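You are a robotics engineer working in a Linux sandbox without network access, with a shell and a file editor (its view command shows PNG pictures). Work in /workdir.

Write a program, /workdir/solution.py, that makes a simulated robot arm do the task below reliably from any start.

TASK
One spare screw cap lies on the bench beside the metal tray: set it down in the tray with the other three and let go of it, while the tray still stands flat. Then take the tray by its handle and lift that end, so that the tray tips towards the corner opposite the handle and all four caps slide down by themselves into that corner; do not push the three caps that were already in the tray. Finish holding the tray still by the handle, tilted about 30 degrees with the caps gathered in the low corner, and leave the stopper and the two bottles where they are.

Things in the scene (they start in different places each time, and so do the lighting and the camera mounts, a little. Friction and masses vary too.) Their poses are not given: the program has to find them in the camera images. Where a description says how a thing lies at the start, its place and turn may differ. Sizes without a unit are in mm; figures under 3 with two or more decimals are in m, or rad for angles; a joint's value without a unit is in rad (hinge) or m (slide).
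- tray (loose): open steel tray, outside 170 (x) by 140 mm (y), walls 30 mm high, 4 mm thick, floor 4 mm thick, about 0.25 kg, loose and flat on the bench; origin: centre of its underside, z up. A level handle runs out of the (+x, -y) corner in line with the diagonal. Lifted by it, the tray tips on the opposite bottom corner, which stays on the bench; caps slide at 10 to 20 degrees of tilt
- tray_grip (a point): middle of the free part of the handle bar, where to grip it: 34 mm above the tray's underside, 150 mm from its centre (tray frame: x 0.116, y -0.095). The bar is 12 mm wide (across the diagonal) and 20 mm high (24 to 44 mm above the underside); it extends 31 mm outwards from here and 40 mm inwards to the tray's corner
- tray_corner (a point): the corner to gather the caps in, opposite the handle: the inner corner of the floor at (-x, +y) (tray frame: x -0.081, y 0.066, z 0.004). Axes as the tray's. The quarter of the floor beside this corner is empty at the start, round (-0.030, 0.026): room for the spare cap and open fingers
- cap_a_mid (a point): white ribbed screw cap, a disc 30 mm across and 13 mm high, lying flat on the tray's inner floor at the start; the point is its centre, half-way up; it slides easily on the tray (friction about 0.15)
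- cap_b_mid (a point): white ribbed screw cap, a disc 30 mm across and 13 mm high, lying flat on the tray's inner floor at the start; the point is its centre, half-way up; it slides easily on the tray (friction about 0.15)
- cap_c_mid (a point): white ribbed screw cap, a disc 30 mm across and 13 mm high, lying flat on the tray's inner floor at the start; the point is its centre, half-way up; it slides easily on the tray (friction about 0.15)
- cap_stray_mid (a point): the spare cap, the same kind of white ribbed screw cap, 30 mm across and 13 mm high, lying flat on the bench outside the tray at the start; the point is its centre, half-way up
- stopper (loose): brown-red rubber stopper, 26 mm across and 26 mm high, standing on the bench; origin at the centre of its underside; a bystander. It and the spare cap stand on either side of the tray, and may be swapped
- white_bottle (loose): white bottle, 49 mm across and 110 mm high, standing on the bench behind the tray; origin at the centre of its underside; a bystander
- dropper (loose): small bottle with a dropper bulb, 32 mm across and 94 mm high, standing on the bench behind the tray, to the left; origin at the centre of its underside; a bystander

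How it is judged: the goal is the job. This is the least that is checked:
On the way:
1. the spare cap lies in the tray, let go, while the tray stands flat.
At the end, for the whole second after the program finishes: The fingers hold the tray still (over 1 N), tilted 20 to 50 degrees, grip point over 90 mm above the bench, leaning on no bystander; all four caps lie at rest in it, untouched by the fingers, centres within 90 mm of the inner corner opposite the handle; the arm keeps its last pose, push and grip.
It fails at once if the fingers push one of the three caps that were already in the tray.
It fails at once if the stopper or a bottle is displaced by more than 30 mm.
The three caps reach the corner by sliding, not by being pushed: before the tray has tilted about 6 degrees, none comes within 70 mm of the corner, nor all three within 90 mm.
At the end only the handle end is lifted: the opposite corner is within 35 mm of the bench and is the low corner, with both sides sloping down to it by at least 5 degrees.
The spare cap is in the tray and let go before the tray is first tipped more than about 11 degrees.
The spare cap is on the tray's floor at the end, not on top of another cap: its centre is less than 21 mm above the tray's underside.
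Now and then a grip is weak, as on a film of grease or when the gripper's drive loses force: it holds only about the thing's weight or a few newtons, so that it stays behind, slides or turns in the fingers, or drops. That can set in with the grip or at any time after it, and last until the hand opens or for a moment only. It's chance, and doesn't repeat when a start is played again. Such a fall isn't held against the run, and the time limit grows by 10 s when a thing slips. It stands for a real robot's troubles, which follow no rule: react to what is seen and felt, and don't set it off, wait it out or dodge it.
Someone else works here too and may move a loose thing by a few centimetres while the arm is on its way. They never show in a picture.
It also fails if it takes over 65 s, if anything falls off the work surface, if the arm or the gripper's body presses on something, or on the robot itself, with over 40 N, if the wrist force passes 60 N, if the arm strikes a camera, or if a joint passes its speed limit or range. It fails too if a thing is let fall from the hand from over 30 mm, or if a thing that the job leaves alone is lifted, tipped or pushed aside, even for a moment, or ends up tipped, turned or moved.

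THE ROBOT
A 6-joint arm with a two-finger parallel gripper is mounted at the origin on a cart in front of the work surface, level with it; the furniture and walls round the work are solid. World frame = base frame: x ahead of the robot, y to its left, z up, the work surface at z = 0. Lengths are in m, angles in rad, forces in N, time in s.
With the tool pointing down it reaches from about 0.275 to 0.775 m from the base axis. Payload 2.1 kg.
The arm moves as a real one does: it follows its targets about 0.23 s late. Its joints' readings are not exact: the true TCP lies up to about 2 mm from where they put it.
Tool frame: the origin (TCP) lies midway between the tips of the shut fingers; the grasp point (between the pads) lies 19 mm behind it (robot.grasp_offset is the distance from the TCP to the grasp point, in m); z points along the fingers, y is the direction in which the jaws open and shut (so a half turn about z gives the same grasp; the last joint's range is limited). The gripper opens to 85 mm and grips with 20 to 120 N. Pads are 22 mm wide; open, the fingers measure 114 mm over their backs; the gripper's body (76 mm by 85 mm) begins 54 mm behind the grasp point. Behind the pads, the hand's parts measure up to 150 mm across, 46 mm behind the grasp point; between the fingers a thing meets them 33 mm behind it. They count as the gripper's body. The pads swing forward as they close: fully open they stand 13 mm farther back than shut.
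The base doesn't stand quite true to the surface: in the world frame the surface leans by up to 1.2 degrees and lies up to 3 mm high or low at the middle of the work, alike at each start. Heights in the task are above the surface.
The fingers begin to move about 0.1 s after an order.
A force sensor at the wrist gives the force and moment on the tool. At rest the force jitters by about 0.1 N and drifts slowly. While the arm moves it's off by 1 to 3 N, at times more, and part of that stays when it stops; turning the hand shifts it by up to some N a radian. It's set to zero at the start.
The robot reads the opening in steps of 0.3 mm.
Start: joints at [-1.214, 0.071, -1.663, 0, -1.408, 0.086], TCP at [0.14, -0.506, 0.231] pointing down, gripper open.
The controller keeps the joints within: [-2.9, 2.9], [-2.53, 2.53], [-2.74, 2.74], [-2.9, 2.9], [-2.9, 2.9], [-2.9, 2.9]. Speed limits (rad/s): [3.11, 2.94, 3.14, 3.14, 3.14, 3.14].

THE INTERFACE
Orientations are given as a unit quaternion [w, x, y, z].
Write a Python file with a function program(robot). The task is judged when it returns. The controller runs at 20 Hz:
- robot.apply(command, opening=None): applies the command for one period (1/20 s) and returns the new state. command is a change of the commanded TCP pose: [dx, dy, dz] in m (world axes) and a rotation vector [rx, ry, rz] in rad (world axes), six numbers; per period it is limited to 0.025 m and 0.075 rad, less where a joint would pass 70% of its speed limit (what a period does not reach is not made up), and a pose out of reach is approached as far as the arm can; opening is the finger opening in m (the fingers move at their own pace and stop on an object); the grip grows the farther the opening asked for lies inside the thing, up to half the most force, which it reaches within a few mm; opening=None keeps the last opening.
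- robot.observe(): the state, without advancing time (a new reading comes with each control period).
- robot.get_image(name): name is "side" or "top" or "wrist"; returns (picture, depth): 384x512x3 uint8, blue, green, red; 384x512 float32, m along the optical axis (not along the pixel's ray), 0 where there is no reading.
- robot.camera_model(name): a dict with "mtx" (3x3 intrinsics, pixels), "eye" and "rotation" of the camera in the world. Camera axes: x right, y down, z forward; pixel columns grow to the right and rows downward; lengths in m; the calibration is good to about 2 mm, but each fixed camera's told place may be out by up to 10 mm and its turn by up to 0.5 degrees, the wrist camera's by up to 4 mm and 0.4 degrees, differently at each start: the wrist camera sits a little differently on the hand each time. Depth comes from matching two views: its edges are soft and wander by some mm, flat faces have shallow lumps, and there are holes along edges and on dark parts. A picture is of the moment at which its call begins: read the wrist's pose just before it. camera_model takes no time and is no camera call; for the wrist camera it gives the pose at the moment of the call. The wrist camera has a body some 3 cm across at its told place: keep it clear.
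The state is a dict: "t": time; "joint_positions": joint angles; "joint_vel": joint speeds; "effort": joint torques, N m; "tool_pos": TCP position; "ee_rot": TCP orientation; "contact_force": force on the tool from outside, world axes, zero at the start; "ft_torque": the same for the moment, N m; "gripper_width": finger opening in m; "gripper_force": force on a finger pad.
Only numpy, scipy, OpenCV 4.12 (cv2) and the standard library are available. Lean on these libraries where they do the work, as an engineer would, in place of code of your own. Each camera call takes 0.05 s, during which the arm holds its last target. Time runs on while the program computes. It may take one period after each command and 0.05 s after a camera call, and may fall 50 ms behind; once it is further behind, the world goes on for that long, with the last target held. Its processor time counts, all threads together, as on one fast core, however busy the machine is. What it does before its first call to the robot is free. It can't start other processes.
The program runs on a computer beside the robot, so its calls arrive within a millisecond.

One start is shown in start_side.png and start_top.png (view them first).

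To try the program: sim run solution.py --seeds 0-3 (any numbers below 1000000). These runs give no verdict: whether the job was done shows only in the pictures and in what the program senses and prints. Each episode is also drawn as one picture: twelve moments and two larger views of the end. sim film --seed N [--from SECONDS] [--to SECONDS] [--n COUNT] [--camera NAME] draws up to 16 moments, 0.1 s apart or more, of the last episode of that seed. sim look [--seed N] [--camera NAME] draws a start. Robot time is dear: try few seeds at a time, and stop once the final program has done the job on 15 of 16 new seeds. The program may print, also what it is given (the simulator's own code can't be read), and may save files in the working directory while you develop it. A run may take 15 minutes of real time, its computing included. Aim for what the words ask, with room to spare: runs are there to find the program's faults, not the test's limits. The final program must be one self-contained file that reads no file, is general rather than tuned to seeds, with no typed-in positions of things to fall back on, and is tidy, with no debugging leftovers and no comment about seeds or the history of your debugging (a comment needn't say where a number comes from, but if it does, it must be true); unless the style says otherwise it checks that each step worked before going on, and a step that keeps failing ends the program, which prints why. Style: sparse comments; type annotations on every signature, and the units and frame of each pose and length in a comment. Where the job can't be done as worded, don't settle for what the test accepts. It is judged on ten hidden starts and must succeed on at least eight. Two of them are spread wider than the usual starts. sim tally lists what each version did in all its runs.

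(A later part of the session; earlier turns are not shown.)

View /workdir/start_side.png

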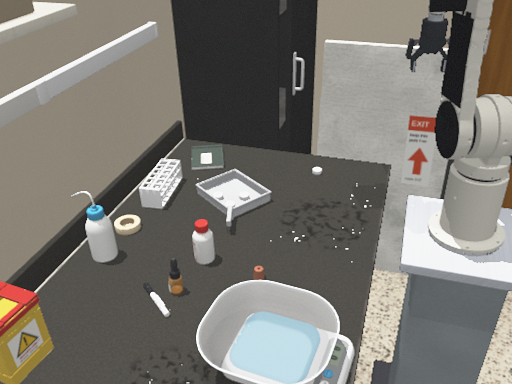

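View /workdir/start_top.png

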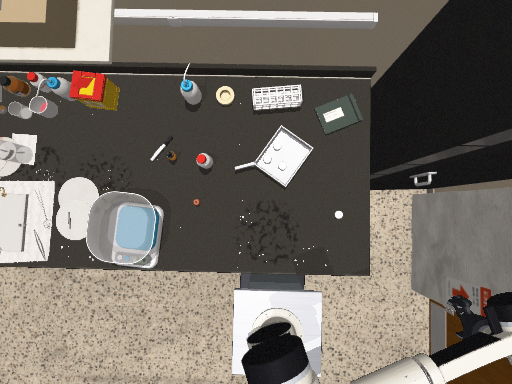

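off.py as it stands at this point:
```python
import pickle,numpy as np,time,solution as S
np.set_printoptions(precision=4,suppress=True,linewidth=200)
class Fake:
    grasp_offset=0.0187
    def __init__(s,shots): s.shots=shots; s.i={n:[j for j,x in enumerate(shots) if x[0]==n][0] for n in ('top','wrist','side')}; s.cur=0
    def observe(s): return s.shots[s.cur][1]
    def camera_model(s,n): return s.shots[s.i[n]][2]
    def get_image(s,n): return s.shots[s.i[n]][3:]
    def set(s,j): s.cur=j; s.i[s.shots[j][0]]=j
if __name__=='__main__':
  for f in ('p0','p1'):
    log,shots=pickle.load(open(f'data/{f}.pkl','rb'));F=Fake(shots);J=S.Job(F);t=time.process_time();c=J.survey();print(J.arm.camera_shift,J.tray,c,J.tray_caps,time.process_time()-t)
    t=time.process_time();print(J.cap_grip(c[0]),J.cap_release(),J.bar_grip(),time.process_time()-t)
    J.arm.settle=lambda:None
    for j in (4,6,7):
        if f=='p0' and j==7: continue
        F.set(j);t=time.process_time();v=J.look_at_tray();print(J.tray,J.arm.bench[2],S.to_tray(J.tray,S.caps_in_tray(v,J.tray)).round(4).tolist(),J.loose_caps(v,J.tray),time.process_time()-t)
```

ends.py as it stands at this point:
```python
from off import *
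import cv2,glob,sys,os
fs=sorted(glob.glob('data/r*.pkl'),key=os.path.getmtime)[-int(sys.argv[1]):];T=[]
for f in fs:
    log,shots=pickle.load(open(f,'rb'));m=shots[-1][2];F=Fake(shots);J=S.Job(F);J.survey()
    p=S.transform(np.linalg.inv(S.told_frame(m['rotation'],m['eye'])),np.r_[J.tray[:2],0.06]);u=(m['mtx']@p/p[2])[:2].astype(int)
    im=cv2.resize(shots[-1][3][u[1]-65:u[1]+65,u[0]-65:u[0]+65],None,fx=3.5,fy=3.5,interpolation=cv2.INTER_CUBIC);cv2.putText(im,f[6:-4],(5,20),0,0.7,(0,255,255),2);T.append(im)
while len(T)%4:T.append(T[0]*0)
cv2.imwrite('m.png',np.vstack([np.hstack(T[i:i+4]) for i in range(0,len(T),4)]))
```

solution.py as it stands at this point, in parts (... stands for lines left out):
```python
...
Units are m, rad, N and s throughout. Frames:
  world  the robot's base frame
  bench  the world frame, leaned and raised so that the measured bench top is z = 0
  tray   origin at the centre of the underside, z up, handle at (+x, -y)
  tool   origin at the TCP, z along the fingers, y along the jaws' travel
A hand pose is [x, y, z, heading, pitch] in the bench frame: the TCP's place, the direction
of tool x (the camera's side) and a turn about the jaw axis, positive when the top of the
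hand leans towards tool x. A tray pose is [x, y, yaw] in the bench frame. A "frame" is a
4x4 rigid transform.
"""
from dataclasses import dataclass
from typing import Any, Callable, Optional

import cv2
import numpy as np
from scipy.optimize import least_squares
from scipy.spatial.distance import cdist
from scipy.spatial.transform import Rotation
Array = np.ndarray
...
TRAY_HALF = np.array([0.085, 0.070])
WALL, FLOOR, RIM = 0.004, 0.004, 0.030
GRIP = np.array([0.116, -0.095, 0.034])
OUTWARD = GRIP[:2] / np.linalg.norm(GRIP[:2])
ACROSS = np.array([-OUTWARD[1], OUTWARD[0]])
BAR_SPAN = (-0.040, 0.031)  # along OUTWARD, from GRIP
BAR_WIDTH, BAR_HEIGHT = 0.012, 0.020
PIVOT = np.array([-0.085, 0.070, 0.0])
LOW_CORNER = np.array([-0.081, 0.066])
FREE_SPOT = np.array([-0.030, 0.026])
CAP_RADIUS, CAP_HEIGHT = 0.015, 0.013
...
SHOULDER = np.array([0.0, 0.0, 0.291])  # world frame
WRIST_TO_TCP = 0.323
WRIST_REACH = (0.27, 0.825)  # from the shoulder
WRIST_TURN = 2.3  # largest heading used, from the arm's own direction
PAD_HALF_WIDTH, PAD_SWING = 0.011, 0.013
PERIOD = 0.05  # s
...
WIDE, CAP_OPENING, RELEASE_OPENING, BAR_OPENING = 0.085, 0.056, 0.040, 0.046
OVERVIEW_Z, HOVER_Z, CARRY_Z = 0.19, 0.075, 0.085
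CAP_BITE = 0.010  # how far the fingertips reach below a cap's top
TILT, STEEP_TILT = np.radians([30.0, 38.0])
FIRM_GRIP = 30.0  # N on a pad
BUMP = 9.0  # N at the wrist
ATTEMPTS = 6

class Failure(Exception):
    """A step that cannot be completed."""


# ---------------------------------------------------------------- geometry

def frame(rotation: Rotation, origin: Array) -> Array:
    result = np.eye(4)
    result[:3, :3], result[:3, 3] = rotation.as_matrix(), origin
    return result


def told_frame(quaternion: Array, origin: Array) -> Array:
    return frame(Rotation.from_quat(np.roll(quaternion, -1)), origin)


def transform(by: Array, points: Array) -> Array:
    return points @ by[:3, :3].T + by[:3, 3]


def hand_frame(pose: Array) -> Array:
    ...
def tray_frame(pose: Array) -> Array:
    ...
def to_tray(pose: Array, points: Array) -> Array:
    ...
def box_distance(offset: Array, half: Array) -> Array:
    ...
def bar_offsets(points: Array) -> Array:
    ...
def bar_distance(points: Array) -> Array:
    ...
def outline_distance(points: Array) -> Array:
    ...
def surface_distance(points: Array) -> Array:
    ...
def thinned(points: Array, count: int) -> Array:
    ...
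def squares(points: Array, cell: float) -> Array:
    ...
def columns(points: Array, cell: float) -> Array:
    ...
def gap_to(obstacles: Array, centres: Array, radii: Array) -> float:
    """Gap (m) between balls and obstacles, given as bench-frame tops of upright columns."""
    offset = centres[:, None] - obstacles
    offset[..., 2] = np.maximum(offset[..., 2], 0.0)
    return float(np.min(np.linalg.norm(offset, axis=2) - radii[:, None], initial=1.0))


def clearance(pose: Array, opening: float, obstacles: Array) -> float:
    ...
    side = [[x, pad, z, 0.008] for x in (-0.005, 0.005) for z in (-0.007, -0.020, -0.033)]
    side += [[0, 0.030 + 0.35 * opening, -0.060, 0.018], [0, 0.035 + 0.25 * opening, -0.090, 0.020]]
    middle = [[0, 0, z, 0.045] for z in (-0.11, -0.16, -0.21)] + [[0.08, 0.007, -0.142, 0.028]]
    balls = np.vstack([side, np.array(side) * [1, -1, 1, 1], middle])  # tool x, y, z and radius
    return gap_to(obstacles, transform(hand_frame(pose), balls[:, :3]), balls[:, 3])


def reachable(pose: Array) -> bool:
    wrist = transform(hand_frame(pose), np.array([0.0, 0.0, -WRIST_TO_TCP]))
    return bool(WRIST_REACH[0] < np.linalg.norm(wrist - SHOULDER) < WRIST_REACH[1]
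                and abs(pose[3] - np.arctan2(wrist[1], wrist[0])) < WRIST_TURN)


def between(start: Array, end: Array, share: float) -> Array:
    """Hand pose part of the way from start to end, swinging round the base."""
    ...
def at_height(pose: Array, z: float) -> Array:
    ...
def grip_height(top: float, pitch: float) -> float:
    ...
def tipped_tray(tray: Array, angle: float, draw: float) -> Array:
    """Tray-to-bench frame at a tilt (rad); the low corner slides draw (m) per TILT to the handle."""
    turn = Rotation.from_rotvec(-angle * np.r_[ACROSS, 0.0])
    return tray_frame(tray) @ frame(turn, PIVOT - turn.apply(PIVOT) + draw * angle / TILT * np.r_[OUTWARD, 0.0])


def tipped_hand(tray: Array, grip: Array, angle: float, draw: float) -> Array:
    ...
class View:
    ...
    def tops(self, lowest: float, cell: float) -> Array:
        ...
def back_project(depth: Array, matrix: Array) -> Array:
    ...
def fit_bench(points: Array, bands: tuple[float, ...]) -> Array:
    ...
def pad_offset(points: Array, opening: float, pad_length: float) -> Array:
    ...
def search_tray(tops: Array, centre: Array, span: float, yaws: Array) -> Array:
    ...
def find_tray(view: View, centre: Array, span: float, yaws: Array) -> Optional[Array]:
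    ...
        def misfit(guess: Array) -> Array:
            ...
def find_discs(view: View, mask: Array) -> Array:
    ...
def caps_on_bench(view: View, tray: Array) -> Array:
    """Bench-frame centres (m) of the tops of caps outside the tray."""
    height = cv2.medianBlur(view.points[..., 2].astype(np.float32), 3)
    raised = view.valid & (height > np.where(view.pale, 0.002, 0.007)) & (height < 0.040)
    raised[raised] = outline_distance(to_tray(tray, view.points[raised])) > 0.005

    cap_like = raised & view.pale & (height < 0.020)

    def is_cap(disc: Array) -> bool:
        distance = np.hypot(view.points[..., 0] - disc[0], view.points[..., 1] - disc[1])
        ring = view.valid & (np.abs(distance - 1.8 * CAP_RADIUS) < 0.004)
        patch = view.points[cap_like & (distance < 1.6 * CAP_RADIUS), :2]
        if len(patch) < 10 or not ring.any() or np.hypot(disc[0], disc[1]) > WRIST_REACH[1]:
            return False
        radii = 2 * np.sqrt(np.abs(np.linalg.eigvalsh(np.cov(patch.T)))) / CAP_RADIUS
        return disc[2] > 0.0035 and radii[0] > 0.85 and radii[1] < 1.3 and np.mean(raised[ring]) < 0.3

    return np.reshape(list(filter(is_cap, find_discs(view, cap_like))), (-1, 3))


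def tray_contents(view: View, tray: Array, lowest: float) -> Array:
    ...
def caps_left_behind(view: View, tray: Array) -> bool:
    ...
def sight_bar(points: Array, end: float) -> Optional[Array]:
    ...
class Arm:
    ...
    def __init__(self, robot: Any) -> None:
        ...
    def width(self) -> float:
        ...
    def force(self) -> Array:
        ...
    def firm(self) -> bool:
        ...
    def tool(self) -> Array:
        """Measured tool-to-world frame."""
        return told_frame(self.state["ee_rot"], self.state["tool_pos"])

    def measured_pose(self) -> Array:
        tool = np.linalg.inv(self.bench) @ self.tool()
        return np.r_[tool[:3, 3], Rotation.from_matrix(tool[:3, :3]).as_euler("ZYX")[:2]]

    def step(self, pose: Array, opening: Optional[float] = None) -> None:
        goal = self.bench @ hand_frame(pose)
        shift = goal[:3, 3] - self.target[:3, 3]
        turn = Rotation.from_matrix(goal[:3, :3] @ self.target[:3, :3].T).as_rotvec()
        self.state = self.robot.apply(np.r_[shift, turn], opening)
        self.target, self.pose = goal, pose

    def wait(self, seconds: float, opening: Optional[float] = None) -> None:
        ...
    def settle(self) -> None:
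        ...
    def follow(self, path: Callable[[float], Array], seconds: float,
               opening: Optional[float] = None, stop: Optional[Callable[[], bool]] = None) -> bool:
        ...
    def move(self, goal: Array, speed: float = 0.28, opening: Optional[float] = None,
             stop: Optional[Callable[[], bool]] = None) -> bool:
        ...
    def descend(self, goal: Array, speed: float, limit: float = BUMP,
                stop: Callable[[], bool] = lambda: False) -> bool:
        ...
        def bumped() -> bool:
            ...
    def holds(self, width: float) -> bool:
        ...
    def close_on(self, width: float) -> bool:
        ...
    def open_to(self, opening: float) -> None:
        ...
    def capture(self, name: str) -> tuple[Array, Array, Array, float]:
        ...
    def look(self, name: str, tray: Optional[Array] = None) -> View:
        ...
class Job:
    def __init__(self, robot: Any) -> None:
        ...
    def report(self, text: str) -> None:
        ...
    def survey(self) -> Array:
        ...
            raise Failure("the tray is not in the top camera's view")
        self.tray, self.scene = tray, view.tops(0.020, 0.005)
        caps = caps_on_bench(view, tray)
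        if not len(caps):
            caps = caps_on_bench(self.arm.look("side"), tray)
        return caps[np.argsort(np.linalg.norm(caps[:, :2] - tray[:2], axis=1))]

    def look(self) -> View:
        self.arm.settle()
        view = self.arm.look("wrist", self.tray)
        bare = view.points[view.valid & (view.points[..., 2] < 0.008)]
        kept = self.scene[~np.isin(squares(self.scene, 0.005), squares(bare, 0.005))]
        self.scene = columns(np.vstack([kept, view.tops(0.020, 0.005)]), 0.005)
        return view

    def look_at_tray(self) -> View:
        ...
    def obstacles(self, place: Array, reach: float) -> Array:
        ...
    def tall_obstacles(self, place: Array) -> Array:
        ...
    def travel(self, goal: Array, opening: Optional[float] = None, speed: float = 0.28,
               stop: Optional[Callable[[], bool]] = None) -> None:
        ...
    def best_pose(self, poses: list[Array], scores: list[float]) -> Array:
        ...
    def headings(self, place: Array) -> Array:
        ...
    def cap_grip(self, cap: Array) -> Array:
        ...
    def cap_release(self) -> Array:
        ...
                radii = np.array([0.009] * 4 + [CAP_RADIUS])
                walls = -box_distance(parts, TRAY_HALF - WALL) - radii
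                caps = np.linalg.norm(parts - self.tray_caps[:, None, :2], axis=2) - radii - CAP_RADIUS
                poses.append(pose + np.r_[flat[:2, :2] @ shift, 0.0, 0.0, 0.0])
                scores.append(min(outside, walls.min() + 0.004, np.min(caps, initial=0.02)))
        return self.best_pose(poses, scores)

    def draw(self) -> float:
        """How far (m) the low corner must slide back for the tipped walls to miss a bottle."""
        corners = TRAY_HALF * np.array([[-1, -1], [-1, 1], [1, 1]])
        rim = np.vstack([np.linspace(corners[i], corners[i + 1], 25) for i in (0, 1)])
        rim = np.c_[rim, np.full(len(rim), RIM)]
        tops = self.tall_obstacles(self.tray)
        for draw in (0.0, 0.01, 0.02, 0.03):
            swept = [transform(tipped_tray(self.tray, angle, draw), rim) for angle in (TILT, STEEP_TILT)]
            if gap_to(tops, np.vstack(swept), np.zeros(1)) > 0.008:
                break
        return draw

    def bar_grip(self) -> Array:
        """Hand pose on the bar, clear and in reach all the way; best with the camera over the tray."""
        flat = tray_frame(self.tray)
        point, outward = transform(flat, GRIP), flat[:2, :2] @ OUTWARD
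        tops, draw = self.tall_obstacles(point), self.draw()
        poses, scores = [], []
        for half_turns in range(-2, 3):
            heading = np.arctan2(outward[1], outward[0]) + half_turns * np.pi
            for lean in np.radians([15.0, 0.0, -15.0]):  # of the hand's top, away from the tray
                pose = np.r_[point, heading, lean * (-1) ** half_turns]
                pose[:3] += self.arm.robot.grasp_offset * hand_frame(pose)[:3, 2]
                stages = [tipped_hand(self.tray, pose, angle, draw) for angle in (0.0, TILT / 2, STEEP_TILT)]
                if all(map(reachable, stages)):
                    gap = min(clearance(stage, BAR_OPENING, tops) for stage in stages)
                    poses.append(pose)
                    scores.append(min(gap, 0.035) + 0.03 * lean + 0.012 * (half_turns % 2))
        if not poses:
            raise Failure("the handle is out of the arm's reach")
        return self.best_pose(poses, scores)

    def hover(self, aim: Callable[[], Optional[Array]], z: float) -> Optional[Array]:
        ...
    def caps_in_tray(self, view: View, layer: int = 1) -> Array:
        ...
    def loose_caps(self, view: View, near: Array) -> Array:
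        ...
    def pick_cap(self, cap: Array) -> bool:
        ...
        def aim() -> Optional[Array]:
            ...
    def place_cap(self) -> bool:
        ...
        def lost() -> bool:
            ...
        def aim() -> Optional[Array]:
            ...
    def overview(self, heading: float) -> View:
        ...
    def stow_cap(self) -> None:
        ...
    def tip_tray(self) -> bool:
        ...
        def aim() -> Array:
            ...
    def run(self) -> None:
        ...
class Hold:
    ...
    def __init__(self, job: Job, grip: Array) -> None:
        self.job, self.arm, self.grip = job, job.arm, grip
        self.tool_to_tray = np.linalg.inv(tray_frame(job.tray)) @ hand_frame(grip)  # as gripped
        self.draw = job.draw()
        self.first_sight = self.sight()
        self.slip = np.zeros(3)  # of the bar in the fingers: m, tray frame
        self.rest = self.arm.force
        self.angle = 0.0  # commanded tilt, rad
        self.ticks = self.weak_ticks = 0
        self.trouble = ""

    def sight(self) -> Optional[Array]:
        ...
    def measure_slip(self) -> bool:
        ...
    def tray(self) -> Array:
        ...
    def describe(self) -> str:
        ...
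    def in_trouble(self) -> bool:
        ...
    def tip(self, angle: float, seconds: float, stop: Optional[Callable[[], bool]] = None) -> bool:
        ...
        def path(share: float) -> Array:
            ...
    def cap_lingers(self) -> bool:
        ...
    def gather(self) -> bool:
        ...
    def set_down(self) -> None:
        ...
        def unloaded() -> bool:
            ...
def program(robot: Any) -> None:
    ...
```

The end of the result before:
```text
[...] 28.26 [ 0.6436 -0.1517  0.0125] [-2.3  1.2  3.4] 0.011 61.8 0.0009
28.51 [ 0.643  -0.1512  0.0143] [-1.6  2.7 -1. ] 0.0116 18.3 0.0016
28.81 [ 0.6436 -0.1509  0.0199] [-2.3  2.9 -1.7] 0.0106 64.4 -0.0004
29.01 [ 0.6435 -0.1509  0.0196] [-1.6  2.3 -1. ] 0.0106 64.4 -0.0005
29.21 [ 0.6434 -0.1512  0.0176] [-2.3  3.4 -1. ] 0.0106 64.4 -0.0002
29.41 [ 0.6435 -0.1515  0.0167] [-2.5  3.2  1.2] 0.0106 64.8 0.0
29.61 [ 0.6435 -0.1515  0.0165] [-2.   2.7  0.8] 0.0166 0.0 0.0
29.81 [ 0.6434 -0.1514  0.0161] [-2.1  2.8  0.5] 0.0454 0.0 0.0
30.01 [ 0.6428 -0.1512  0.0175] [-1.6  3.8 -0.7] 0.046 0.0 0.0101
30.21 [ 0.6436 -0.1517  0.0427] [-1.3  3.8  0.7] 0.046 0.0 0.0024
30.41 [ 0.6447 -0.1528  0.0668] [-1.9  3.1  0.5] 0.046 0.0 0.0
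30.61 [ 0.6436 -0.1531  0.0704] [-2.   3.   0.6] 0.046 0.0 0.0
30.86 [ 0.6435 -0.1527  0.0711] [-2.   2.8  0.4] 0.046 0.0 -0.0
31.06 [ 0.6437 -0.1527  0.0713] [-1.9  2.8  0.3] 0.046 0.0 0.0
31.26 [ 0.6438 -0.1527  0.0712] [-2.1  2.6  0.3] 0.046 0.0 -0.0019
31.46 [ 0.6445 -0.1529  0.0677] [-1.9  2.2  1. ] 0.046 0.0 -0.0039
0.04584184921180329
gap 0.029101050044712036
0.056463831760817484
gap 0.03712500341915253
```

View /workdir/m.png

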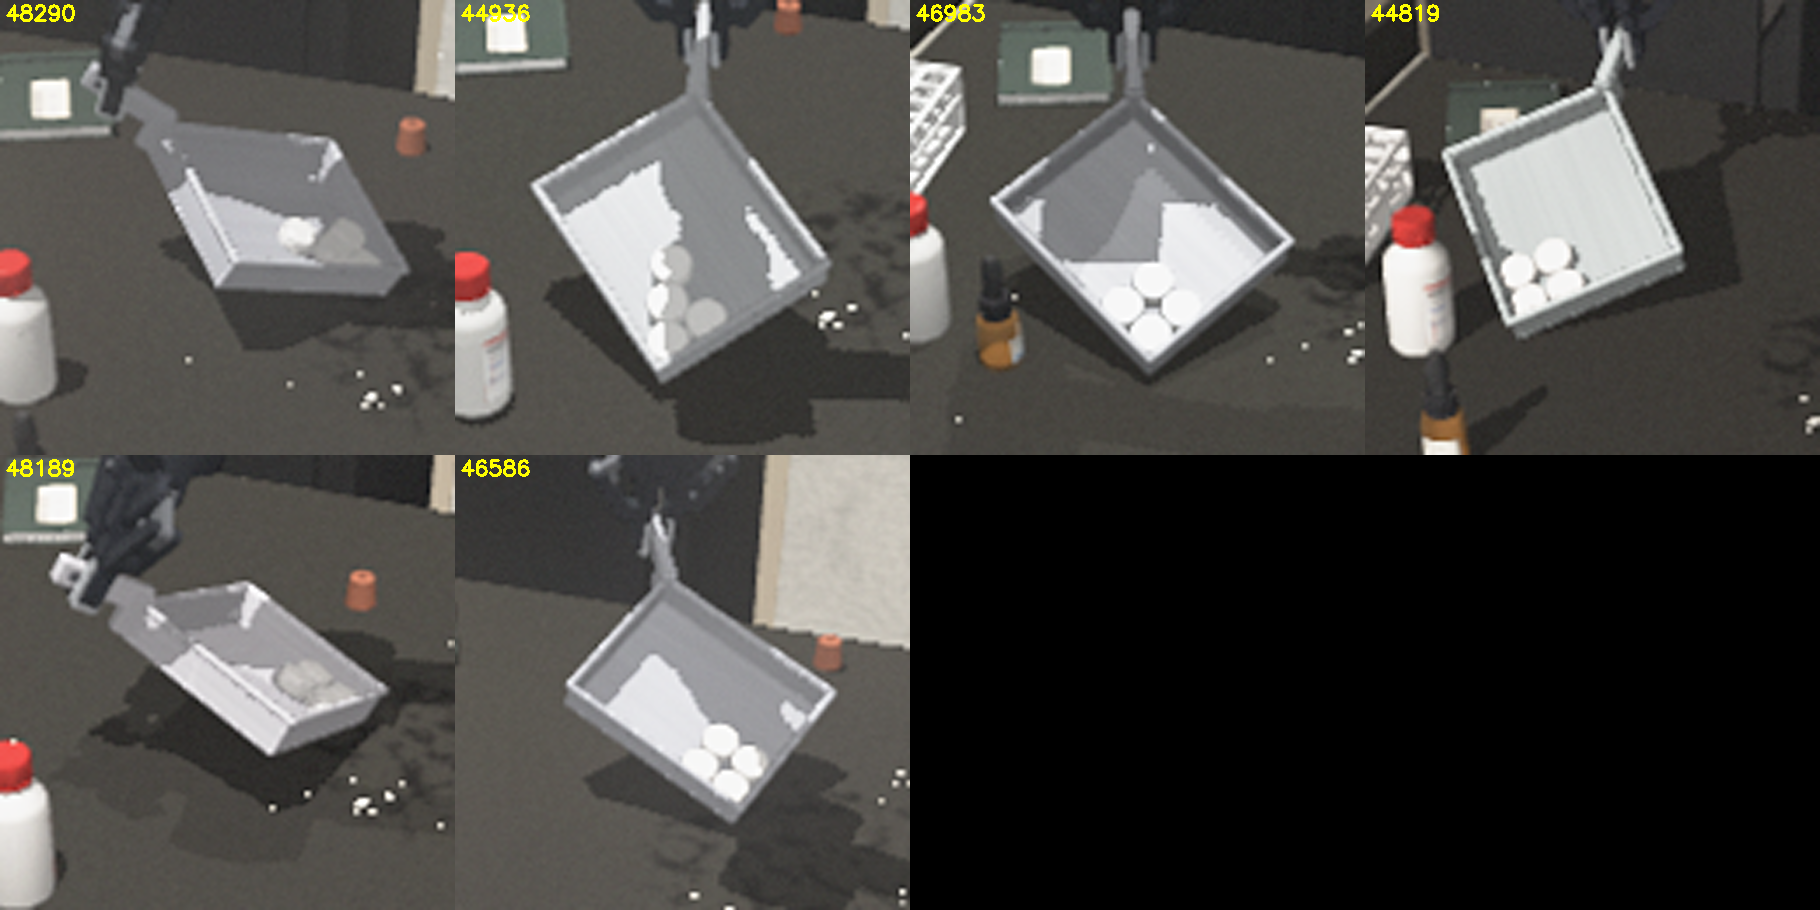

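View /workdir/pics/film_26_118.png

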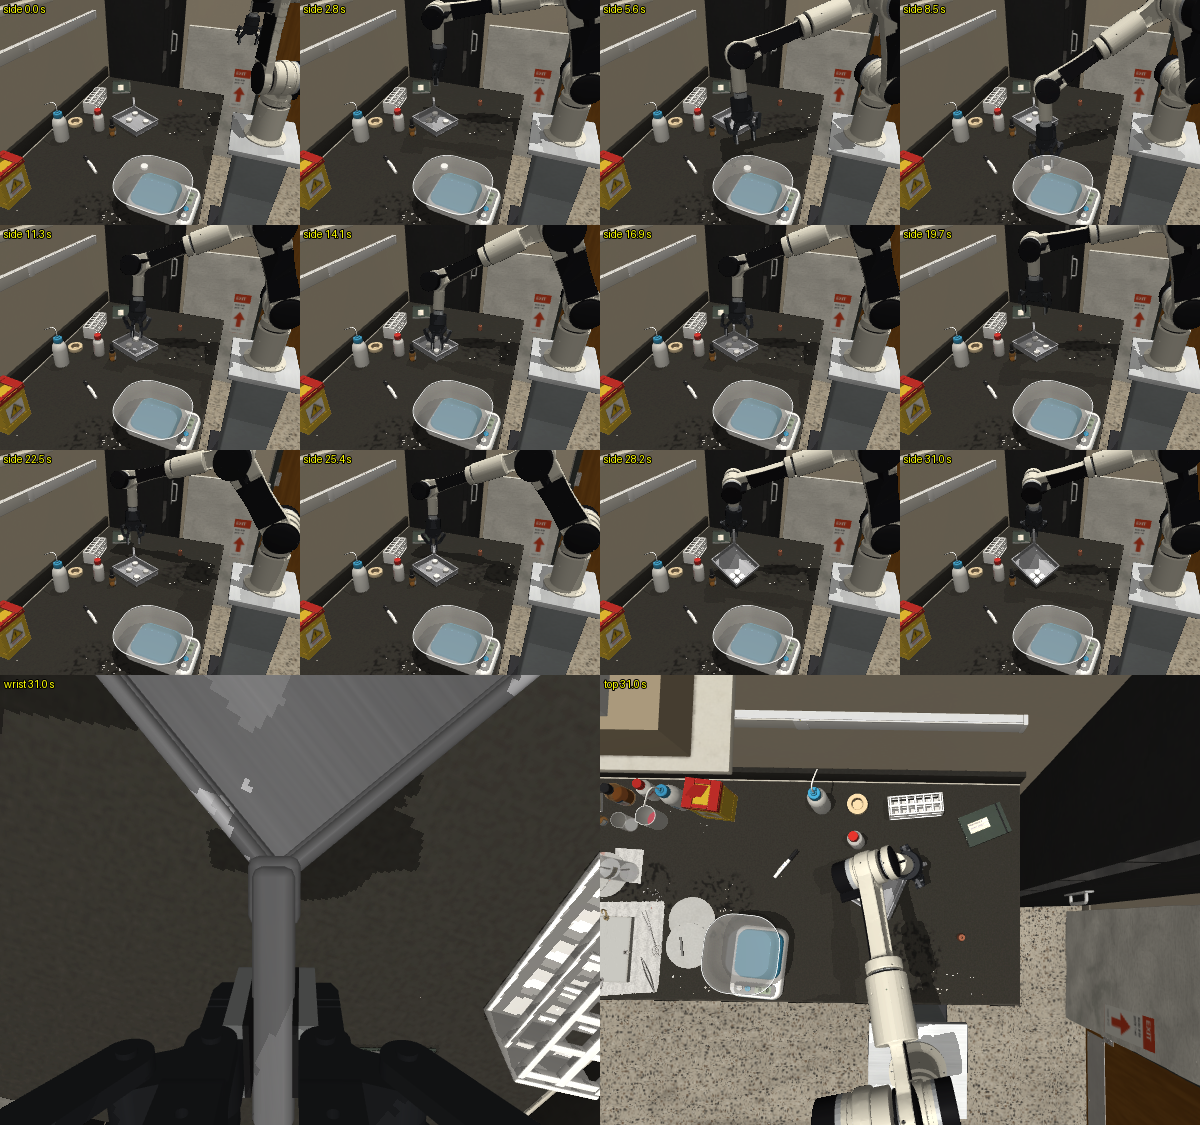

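```bash
cd /workdir; cat > rect.py <<'E'
from off import *
import cv2,glob,os,sys
T=[]
for f in sorted(glob.glob('data/r*.pkl'),key=os.path.getmtime)[-int(sys.argv[1]):]:
    log,shots=pickle.load(open(f,'rb'));F=Fake(shots);J=S.Job(F);J.survey();J.arm.settle=lambda:None
    F.set(2);J.arm.state=F.observe();J.look_at_tray()
    tray=S.tipped_tray(J.tray,S.TILT,0)
    for n in (-1,-2):
        F.set(len(shots)+n);v=J.arm.look(shots[n][0],J.tray)
        P=S.transform(np.linalg.inv(tray),v.points);ok=v.valid&(S.box_distance(P[...,:2],S.TRAY_HALF)<0.03)&(abs(P[...,2])<0.06)
        if ok.sum()<300: continue
        st=np.arange(-.03,.031,.002);sh=np.array([[x,y,0] for x in st for y in st])@tray[:3,:3]
        sh=sh[np.argmin(np.minimum(abs(S.surface_distance(S.thinned(P[ok],800)+sh[:,None])),.006).sum(1))]
        vv,uu=np.nonzero(ok);K=shots[n][2]['mtx'];C=S.back_project(shots[n][4],K)[ok];g=shots[n][4][ok]>0
        A=np.linalg.lstsq(np.c_[P[ok]+sh,np.ones(ok.sum())][g],C[g],rcond=None)[0]
        X,Y=np.meshgrid(np.arange(-.095,.06,.0005),np.arange(.08,-.075,-.0005));c=np.dstack([X,Y,X*0+.017,X*0+1])@A;u=(c/c[...,2:])@K.T
        im=cv2.remap(shots[n][3],u[...,0].astype('f4'),u[...,1].astype('f4'),cv2.INTER_CUBIC)
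        cv2.circle(im,(28,28),180,(0,0,255));cv2.line(im,(28,28),(300,28),(0,255,0));cv2.line(im,(28,28),(28,300),(0,255,0));cv2.putText(im,f[6:-4]+shots[n][0],(130,300),0,0.6,(0,255,255),2);T.append(im)
        if (abs(P[ok][:,2])<.02).sum()>1500: break
while len(T)%6:T.append(T[0]*0)
cv2.imwrite('m.png',np.vstack([np.hstack(T[i:i+6]) for i in range(0,len(T),6)]))
E
python3 rect.py 18
```

View /workdir/m.png

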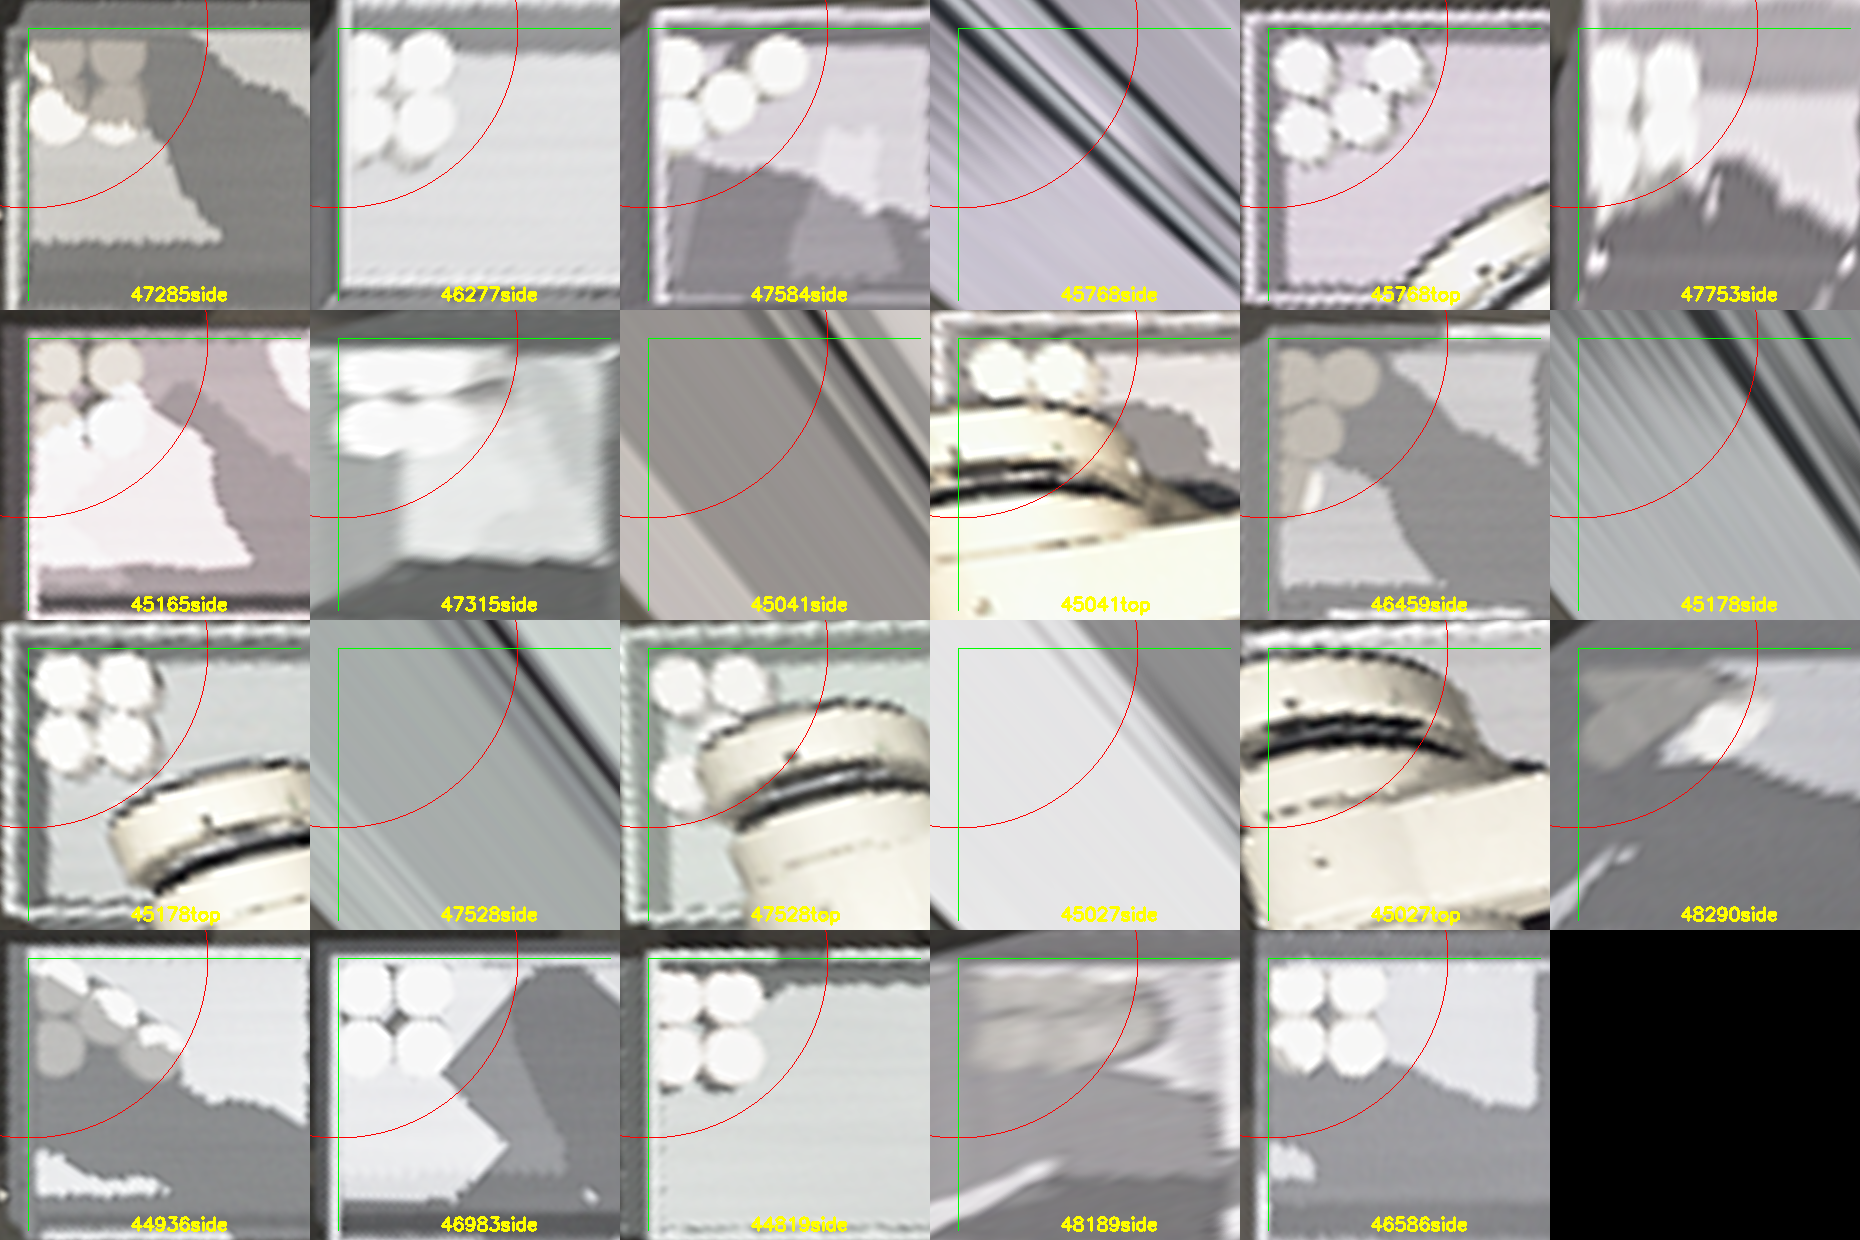

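```bash
cd /workdir; python3 - <<'E'
s=open('solution.py').read()
def rep(a,b):
    global s
    assert s.count(a)==1,a
    s=s.replace(a,b)
rep('''        return np.r_[tool[:3, 3], Rotation.from_matrix(tool[:3, :3]).as_euler("ZYX")[:2]]
''','''        bearing = np.arctan2(tool[1, 3], tool[0, 3])
        turn = Rotation.from_euler("z", -bearing) * Rotation.from_matrix(tool[:3, :3])
        return np.r_[tool[:3, 3], turn.as_euler("ZYX")[:2] + [bearing, 0.0]]
''')
rep('''    return tray_frame(tray) @ frame(turn, PIVOT - turn.apply(PIVOT) + draw * angle / TILT * np.r_[OUTWARD, 0.0])
''','''    corner = PIVOT + draw * angle / TILT * np.r_[OUTWARD, 0.0]
    return tray_frame(tray) @ frame(turn, corner - turn.apply(PIVOT))
''')
rep('''< 0.040)
    raised[raised] = outline_distance(to_tray(tray, view.points[raised])) > 0.005

''','''< 0.040)
    raised[raised] = outline_distance(to_tray(tray, view.points[raised])) > 0.005
''')
rep('''A "frame" is a
4x4 rigid transform.''','''A "frame" is a
4x4 rigid transform. An obstacle is the top [x, y, z] of an upright column on the bench.''')
rep('"""Gap (m) between balls and obstacles, given as bench-frame tops of upright columns."""','"""Gap (m) between the obstacles and balls with these centres and radii (m, bench frame)."""')
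rep('''def frame(rotation: Rotation, origin: Array) -> Array:
''','''def frame(rotation: Rotation, origin: Array) -> Array:
    """Frame with an origin (m) and axes given in its parent frame."""
''')
rep('''def told_frame(quaternion: Array, origin: Array) -> Array:
''','''def told_frame(quaternion: Array, origin: Array) -> Array:
    """Frame from the robot's [w, x, y, z] orientation and origin (m, world frame)."""
''')
rep('''def reachable(pose: Array) -> bool:
''','''def reachable(pose: Array) -> bool:
    """Whether a hand pose keeps the elbow and the last joint well within their ranges."""
''')
rep('''    def step(self, pose: Array, opening: Optional[float] = None) -> None:
''','''    def step(self, pose: Array, opening: Optional[float] = None) -> None:
        """Command a hand pose, and a finger opening (m), for one period."""
''')
rep('''    def look(self) -> View:
''','''    def look(self) -> View:
        """Take a wrist view from rest, and bring the obstacles up to date with it."""
''')
rep("    def draw(self)","    def corner_draw(self)")
s=s.replace("self.draw()","self.corner_draw()").replace("job.draw()","job.corner_draw()")
rep("self.draw = job.corner_draw()","self.draw = job.corner_draw()  # m")
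open('solution.py','w').write(s)
E
sed -i 's/s.draw()/s.corner_draw()/' dev.py; awk 'length>105' solution.py; python3 -m pyflakes solution.py; python3 -c "
import solution as S,numpy as np
t=np.array([.5,0,0.3]);T=S.tipped_tray(t,S.TILT,0.02);print(S.to_tray(t,S.transform(T,S.PIVOT))-S.PIVOT,S.transform(T,S.GRIP))"; sed -n '/^class Job/,$p' solution.py
```

```text
                stages = [tipped_hand(self.tray, pose, angle, draw) for angle in (0.0, TILT / 2, STEEP_TILT)]
[ 1.54732012e-02 -1.26720182e-02  6.93889390e-18] [ 0.60939848 -0.04448343  0.15946977]
class Job:
    def __init__(self, robot: Any) -> None:
        self.arm = Arm(robot)
        self.home = self.arm.pose  # hand pose clear of the top camera's view
        self.tray = np.zeros(3)  # tray pose
        self.tray_caps = np.empty((0, 3))  # tops of the caps in the tray: m, tray frame
        self.covered = 0.0  # area of the tray's floor that has things on it, m^2
        self.scene = np.empty((0, 3))  # tops of whatever stands on the bench: m, bench frame

    def report(self, text: str) -> None:
        print(f"{self.arm.state['t']:5.1f} s: {text}")

    def survey(self) -> Array:
        """Find everything with the fixed cameras; returns the tops of spare caps (m, bench frame)."""
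        view = self.arm.look("top")
        radius = np.hypot(view.points[..., 0], view.points[..., 1])
        view.valid &= (view.points[..., 0] > 0.2) & (radius < 1.0) & (view.points[..., 2] < 0.3)
        view.valid &= np.linalg.norm(view.points[..., :2] - self.home[:2], axis=2) > 0.18
        middle = np.array([np.mean(WRIST_REACH), 0.0])
        tray = find_tray(view, middle, 0.45, np.radians(np.arange(0, 360, 6)))
        if tray is None:
            raise Failure("the tray is not in the top camera's view")
        self.tray, self.scene = tray, view.tops(0.020, 0.005)
        caps = caps_on_bench(view, tray)
        if not len(caps):
            caps = caps_on_bench(self.arm.look("side"), tray)
        return caps[np.argsort(np.linalg.norm(caps[:, :2] - tray[:2], axis=1))]

    def look(self) -> View:
        """Take a wrist view from rest, and bring the obstacles up to date with it."""
        self.arm.settle()
        view = self.arm.look("wrist", self.tray)
        bare = view.points[view.valid & (view.points[..., 2] < 0.008)]
        kept = self.scene[~np.isin(squares(self.scene, 0.005), squares(bare, 0.005))]
        self.scene = columns(np.vstack([kept, view.tops(0.020, 0.005)]), 0.005)
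        return view

    def look_at_tray(self) -> View:
        """Renew the tray's pose from the wrist camera, backing away if too little of it shows."""
        for _ in range(2):
            view = self.look()
            tray = find_tray(view, self.tray[:2], 0.09, self.tray[2] + np.radians(np.arange(-30, 31, 5)))
            if tray is not None:
                self.tray = tray
                return view
            self.travel(np.r_[self.tray[:2], OVERVIEW_Z, self.arm.pose[3:]])
        raise Failure("the tray is not lying flat where it was last seen")

    def obstacles(self, place: Array, reach: float) -> Array:
        """Column tops (bench frame) within reach (m) of a place (bench xy)."""
        return self.scene[np.linalg.norm(self.scene[:, :2] - place[:2], axis=1) < reach]

    def tall_obstacles(self, place: Array) -> Array:
        """Those obstacles near a place (bench xy) that stand higher than the tray's handle."""
        tops = self.obstacles(place, 0.25)
        return tops[tops[:, 2] > 0.055]

    def travel(self, goal: Array, opening: Optional[float] = None, speed: float = 0.28,
               stop: Optional[Callable[[], bool]] = None) -> None:
        """Go to a hand pose at a mean speed (m/s), rising over whatever stands in the way."""
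        start = self.arm.pose
        width = max(self.arm.width, opening or 0.0)
        for level in np.arange(HOVER_Z, 0.26, 0.03):
            ends = [at_height(pose, max(pose[2], level)) for pose in (start, goal)]
            route = [between(*ends, share) for share in np.linspace(0, 1, 12)]
            gaps = [clearance(pose, width, self.tall_obstacles(pose)) for pose in route]
            if min(gaps) >= min(0.03, gaps[0] - 0.003, gaps[-1] - 0.003):
                break
        for pose, fingers in ((ends[0], None), (ends[1], opening), (goal, opening)):
            if not np.allclose(pose, self.arm.pose) and not self.arm.move(pose, speed, fingers, stop):
                return

    def best_pose(self, poses: list[Array], scores: list[float]) -> Array:
        """The reachable hand pose with the best score (m), less a little for turning the hand."""
        costs = [0.002 * abs(pose[3] - self.arm.pose[3]) - score if reachable(pose) else np.inf
                 for pose, score in zip(poses, scores)]
        if min(costs) == np.inf:
            raise Failure("the place is out of the arm's reach")
        return poses[int(np.argmin(costs))]

    def headings(self, place: Array) -> Array:
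        """Headings (rad) worth trying at a place (bench xy), the present one among them."""
        headings = self.arm.pose[3] + np.radians(np.arange(-180, 181, 15))
        return headings[np.abs(headings - np.arctan2(place[1], place[0])) < 1.9]

    def cap_grip(self, cap: Array) -> Array:
        """Hand pose that grips the cap whose top is at cap (m, bench frame)."""
        tops = self.obstacles(cap, 0.14)
        tops = tops[np.linalg.norm(tops[:, :2] - cap[:2], axis=1) > CAP_RADIUS + 0.005]
        for pitches in ([0.0], [0.0, -0.3, 0.3]):  # the hand leans only if it has to
            poses = [np.r_[cap[:2], grip_height(max(cap[2], CAP_HEIGHT), pitch), heading, pitch]
                     for heading in self.headings(cap) for pitch in pitches]
            best = self.best_pose(poses, [min(clearance(p, CAP_OPENING, tops), 0.03) for p in poses])
            if clearance(best, CAP_OPENING, tops) > 0.008:
                break
        return best

    def cap_release(self) -> Array:
        """Hand pose that rests the held cap on the free quarter, farthest from walls and caps."""
        flat = tray_frame(self.tray)
        pitch = self.arm.pose[4]  # as the cap was gripped, so that it stays level
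        spot = transform(flat, np.r_[FREE_SPOT, grip_height(FLOOR + CAP_HEIGHT, pitch)])
        tops = self.tall_obstacles(spot)
        shifts = 0.008 * np.array([[0, 0], [-1, 0], [1, 0], [0, 1], [0, -1], [-1, 1], [-1, -1]])
        pad = RELEASE_OPENING / 2 + 0.007
        pads = np.array([[x, y, -0.012] for x in (-0.005, 0.005) for y in (-pad, pad)])  # tool frame
        poses, scores = [], []
        for heading in self.headings(spot):
            pose = np.r_[spot, heading, pitch]
            outside = clearance(pose, RELEASE_OPENING, tops) - 0.015
            tips = to_tray(self.tray, transform(hand_frame(pose), pads))[:, :2]
            for shift in shifts:
                parts = np.vstack([tips, FREE_SPOT]) + shift
                radii = np.array([0.009] * 4 + [CAP_RADIUS])
                walls = -box_distance(parts, TRAY_HALF - WALL) - radii
                caps = np.linalg.norm(parts - self.tray_caps[:, None, :2], axis=2) - radii - CAP_RADIUS
                poses.append(pose + np.r_[flat[:2, :2] @ shift, 0.0, 0.0, 0.0])
                scores.append(min(outside, walls.min() + 0.004, np.min(caps, initial=0.02)))
        return self.best_pose(poses, scores)

    def corner_draw(self) -> float:
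        """How far (m) the low corner must slide back for the tipped walls to miss a bottle."""
        corners = TRAY_HALF * np.array([[-1, -1], [-1, 1], [1, 1]])
        rim = np.vstack([np.linspace(corners[i], corners[i + 1], 25) for i in (0, 1)])
        rim = np.c_[rim, np.full(len(rim), RIM)]
        tops = self.tall_obstacles(self.tray)
        for draw in (0.0, 0.01, 0.02, 0.03):
            swept = [transform(tipped_tray(self.tray, angle, draw), rim) for angle in (TILT, STEEP_TILT)]
            if gap_to(tops, np.vstack(swept), np.zeros(1)) > 0.008:
                break
        return draw

    def bar_grip(self) -> Array:
        """Hand pose on the bar, clear and in reach all the way; best with the camera over the tray."""
        flat = tray_frame(self.tray)
        point, outward = transform(flat, GRIP), flat[:2, :2] @ OUTWARD
        tops, draw = self.tall_obstacles(point), self.corner_draw()
        poses, scores = [], []
        for half_turns in range(-2, 3):
            heading = np.arctan2(outward[1], outward[0]) + half_turns * np.pi
            for lean in np.radians([15.0, 0.0, -15.0]):  # of the hand's top, away from the tray
                pose = np.r_[point, heading, lean * (-1) ** half_turns]
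                pose[:3] += self.arm.robot.grasp_offset * hand_frame(pose)[:3, 2]
                stages = [tipped_hand(self.tray, pose, angle, draw) for angle in (0.0, TILT / 2, STEEP_TILT)]
                if all(map(reachable, stages)):
                    gap = min(clearance(stage, BAR_OPENING, tops) for stage in stages)
                    poses.append(pose)
                    scores.append(min(gap, 0.035) + 0.03 * lean + 0.012 * (half_turns % 2))
        if not poses:
            raise Failure("the handle is out of the arm's reach")
        return self.best_pose(poses, scores)

    def hover(self, aim: Callable[[], Optional[Array]], z: float) -> Optional[Array]:
        """Stay z (m) above the bench until the hand pose that aim() sees is right below."""
        for _ in range(ATTEMPTS):
            goal = aim()
            if goal is None:
                return None
            above = at_height(goal, z)
            error = above - self.arm.pose
            self.travel(above)
            if np.linalg.norm(error[:3]) < 0.012 and np.linalg.norm(error[3:]) < 0.1:
                self.arm.wait(0.2)
                return goal
        return None

    def caps_in_tray(self, view: View, layer: int = 1) -> Array:
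        """Tops (m, bench frame) of the caps in the tray, from this layer up."""
        return find_discs(view, tray_contents(view, self.tray, FLOOR + layer * CAP_HEIGHT - 0.004))

    def loose_caps(self, view: View, near: Array) -> Array:
        """Tops (m, bench frame) of caps on the bench or on another cap, closest to near first."""
        caps = np.vstack([caps_on_bench(view, self.tray), self.caps_in_tray(view, 2)])
        return caps[np.argsort(np.linalg.norm(caps[:, :2] - near[:2], axis=1))]

    def pick_cap(self, cap: Array) -> bool:
        """Grip and raise the cap last seen at cap (m, bench frame)."""
        def aim() -> Optional[Array]:
            caps = self.loose_caps(self.look(), cap)
            found = len(caps) and np.linalg.norm(caps[0, :2] - cap[:2]) < 0.1
            return self.cap_grip(caps[0]) if found else None

        self.travel(at_height(self.cap_grip(cap), 0.13), CAP_OPENING)
        grip = self.hover(aim, HOVER_Z)
        if grip is None:
            self.report("the spare cap is not where it was seen")
            return False
        arm = self.arm
        gripped = arm.descend(grip, 0.07) and arm.close_on(2 * CAP_RADIUS)
        if gripped:
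            arm.move(at_height(grip, grip[2] + 0.012))
            arm.wait(0.3)
            gripped = arm.holds(2 * CAP_RADIUS) and arm.firm
            if not gripped and arm.holds(2 * CAP_RADIUS):
                arm.descend(at_height(grip, grip[2] + 0.002), 0.02, 2.5)
        if not gripped:
            self.report("no firm grip on the spare cap")
            arm.open_to(CAP_OPENING)
        arm.move(at_height(grip, CARRY_Z))
        return gripped

    def place_cap(self) -> bool:
        """Set the held cap on the tray's floor and let go; False if it was lost on the way."""
        def lost() -> bool:
            return self.arm.width < 1.6 * CAP_RADIUS and self.arm.state["gripper_force"] < 0.5

        def aim() -> Optional[Array]:
            view = self.look_at_tray()
            seen = to_tray(self.tray, self.caps_in_tray(view))
            gaps = np.linalg.norm(self.tray_caps[:, None] - seen, axis=2)
            unseen = np.min(gaps, axis=1, initial=1.0) > CAP_RADIUS
            self.tray_caps = np.vstack([seen, self.tray_caps[unseen]])
            return None if lost() else self.cap_release()

        if not lost():
            self.travel(at_height(self.cap_release(), CARRY_Z), speed=0.2, stop=lost)
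        for _ in range(ATTEMPTS):
            if lost():
                self.report("the spare cap slipped out")
                return False
            release = self.hover(aim, CARRY_Z)
            if release is None:
                continue
            lowered = self.arm.descend(at_height(release, release[2] + 0.012), 0.08, stop=lost)
            if lowered:
                self.arm.descend(at_height(release, release[2] - 0.002), 0.0055, 2.5, lost)
            if lowered and not lost():
                self.arm.open_to(RELEASE_OPENING)
                self.arm.move(at_height(release, HOVER_Z))
                return True
            self.arm.move(at_height(release, CARRY_Z))
        raise Failure("the spare cap cannot be lowered into the tray")

    def overview(self, heading: float) -> View:
        """Look into the tray from above, with the hand at a heading (rad), and note its caps."""
        self.travel(np.r_[self.tray[:2], OVERVIEW_Z, heading, 0.0], WIDE)
        view = self.look_at_tray()
        self.tray_caps = to_tray(self.tray, self.caps_in_tray(view))
        contents = view.points[tray_contents(view, self.tray, FLOOR + 0.7 * CAP_HEIGHT)]
        self.covered = len(np.unique(squares(contents, 0.0015))) * 0.0015 ** 2
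        return view

    def stow_cap(self) -> None:
        caps = self.survey()
        self.overview(np.arctan2(self.tray[1], self.tray[0]))
        fuller = self.covered + 0.5 * np.pi * CAP_RADIUS ** 2  # a dropped cap may lie aslant
        for _ in range(ATTEMPTS):
            if not len(caps):
                raise Failure("no spare cap is to be seen")
            if not (self.pick_cap(caps[0]) and self.place_cap()):
                last = self.arm.pose
                self.travel(np.r_[last[:2], OVERVIEW_Z, last[3], 0.0], WIDE)
                caps = self.loose_caps(self.look(), last)
                if len(caps):
                    continue
            caps = self.loose_caps(self.overview(self.bar_grip()[3]), self.tray)
            if len(caps):
                continue
            if len(self.tray_caps) >= 4 or self.covered > fuller:
                self.report("the spare cap lies in the tray")
                return
            self.travel(self.home)
            self.arm.settle()
            caps = self.survey()
        raise Failure("the spare cap could not be set down in the tray")

    def tip_tray(self) -> bool:
        """Grip the bar and tip the tray; if the grip fails, leave it flat and return False."""
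        def aim() -> Array:
            self.look_at_tray()
            return self.bar_grip()

        arm = self.arm
        self.travel(at_height(self.bar_grip(), HOVER_Z), BAR_OPENING)
        grip = self.hover(aim, HOVER_Z)
        if grip is None:
            return False
        if arm.descend(grip, 0.06) and arm.close_on(BAR_WIDTH):
            hold = Hold(self, grip)
            if hold.gather():
                self.report(hold.describe())
                return True
            self.report(hold.trouble)
            hold.set_down()
        else:
            self.report("no firm grip on the handle")
        arm.open_to(BAR_OPENING)
        arm.move(at_height(arm.pose, max(arm.pose[2], HOVER_Z)))
        return False

    def run(self) -> None:
        self.stow_cap()
        if not any(self.tip_tray() for _ in range(ATTEMPTS)):
            raise Failure("the tray could not be held tipped")


class Hold:
    """The tray in the fingers, watched for slipping while it is tipped."""

    def __init__(self, job: Job, grip: Array) -> None:
        self.job, self.arm, self.grip = job, job.arm, grip
        self.tool_to_tray = np.linalg.inv(tray_frame(job.tray)) @ hand_frame(grip)  # as gripped
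        self.draw = job.corner_draw()  # m
        self.first_sight = self.sight()
        self.slip = np.zeros(3)  # of the bar in the fingers: m, tray frame
        self.rest = self.arm.force
        self.angle = 0.0  # commanded tilt, rad
        self.ticks = self.weak_ticks = 0
        self.trouble = ""

    def sight(self) -> Optional[Array]:
        """The tip of the bar that faces the wrist camera: m, frame of the tray as gripped."""
        _, points, depth, _ = self.arm.capture("wrist")
        points = transform(self.tool_to_tray, points[::2, ::2][depth[::2, ::2] > 0])
        return sight_bar(points, np.sign(self.tool_to_tray[:2, 0] @ OUTWARD))

    def measure_slip(self) -> bool:
        """Renew self.slip; False if the bar is not seen in the fingers."""
        sight = self.sight()
        if sight is None or self.first_sight is None:
            return False
        self.slip = sight - self.first_sight
        return True

    def tray(self) -> Array:
        """Tray-to-bench frame, from the hand's pose and the last slip seen."""
        gripped = hand_frame(self.arm.measured_pose()) @ np.linalg.inv(self.tool_to_tray)
        return gripped @ frame(Rotation.identity(), self.slip)

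    def describe(self) -> str:
        tray = self.tray()
        return (f"holding the tray at {np.degrees(np.arccos(tray[2, 2])):.0f} degrees, grip point "
                f"{1000 * transform(tray, GRIP)[2]:.0f} mm up, "
                f"{self.arm.state['gripper_force']:.0f} N on a pad")

    def in_trouble(self) -> bool:
        self.ticks += 1
        self.weak_ticks = 0 if self.arm.firm else self.weak_ticks + 1
        if not self.arm.holds(BAR_WIDTH):
            self.trouble = "the handle slipped out"
        elif self.weak_ticks >= 3:
            self.trouble = "the grip on the handle went weak"
        elif np.linalg.norm(self.arm.force - self.rest) > 20.0:
            self.trouble = "the tray is caught on something"
        elif self.ticks % 5 == 0:
            if not self.measure_slip() or self.slip[2] < -0.004 or np.linalg.norm(self.slip) > 0.012:
                self.trouble = "the handle slid in the fingers"
        return bool(self.trouble)

    def tip(self, angle: float, seconds: float, stop: Optional[Callable[[], bool]] = None) -> bool:
        """Go to a tilt (rad); False as soon as stop(), by default in_trouble(), says so."""
        start = self.angle

        def path(share: float) -> Array:
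            self.angle = start + share * (angle - start)
            return tipped_hand(self.job.tray, self.grip, self.angle, self.draw)

        return self.arm.follow(path, seconds, stop=stop or self.in_trouble)

    def cap_lingers(self) -> bool:
        return any(caps_left_behind(self.arm.look(name, self.job.tray), self.tray())
                   for name in ("side", "top"))

    def gather(self) -> bool:
        """Tip the tray, more steeply for a moment if a cap lingers; False if the grip fails."""
        stages = [(TILT, 3.0)]
        for _ in range(3):
            if not all(self.tip(*stage) for stage in stages + [(TILT, 1.0)]):
                return False
            if not self.cap_lingers():
                return self.tip(TILT, 0.3)
            self.job.report("a cap has not reached the low corner")
            stages = [(STEEP_TILT, 0.8), (STEEP_TILT, 0.6), (TILT, 0.8)]
        raise Failure("a cap does not slide into the low corner")

    def set_down(self) -> None:
        """Lower the tray until it stands flat, unless it has already left the fingers."""
        def unloaded() -> bool:
            return not self.arm.holds(BAR_WIDTH) or self.arm.force[2] - self.rest[2] > BUMP

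        for gap in (0.015, 0.002):  # m left under the handle end
            self.measure_slip()
            angle = (gap + max(0.0, -self.slip[2])) / np.linalg.norm(GRIP - PIVOT)
            if angle < self.angle:
                if not self.tip(angle, 0.6 + 3.0 * (self.angle - angle), unloaded):
                    break
                self.arm.wait(0.2)


def program(robot: Any) -> None:
    try:
        Job(robot).run()
    except Failure as failure:
        print(f"Stopped: {failure}")
```

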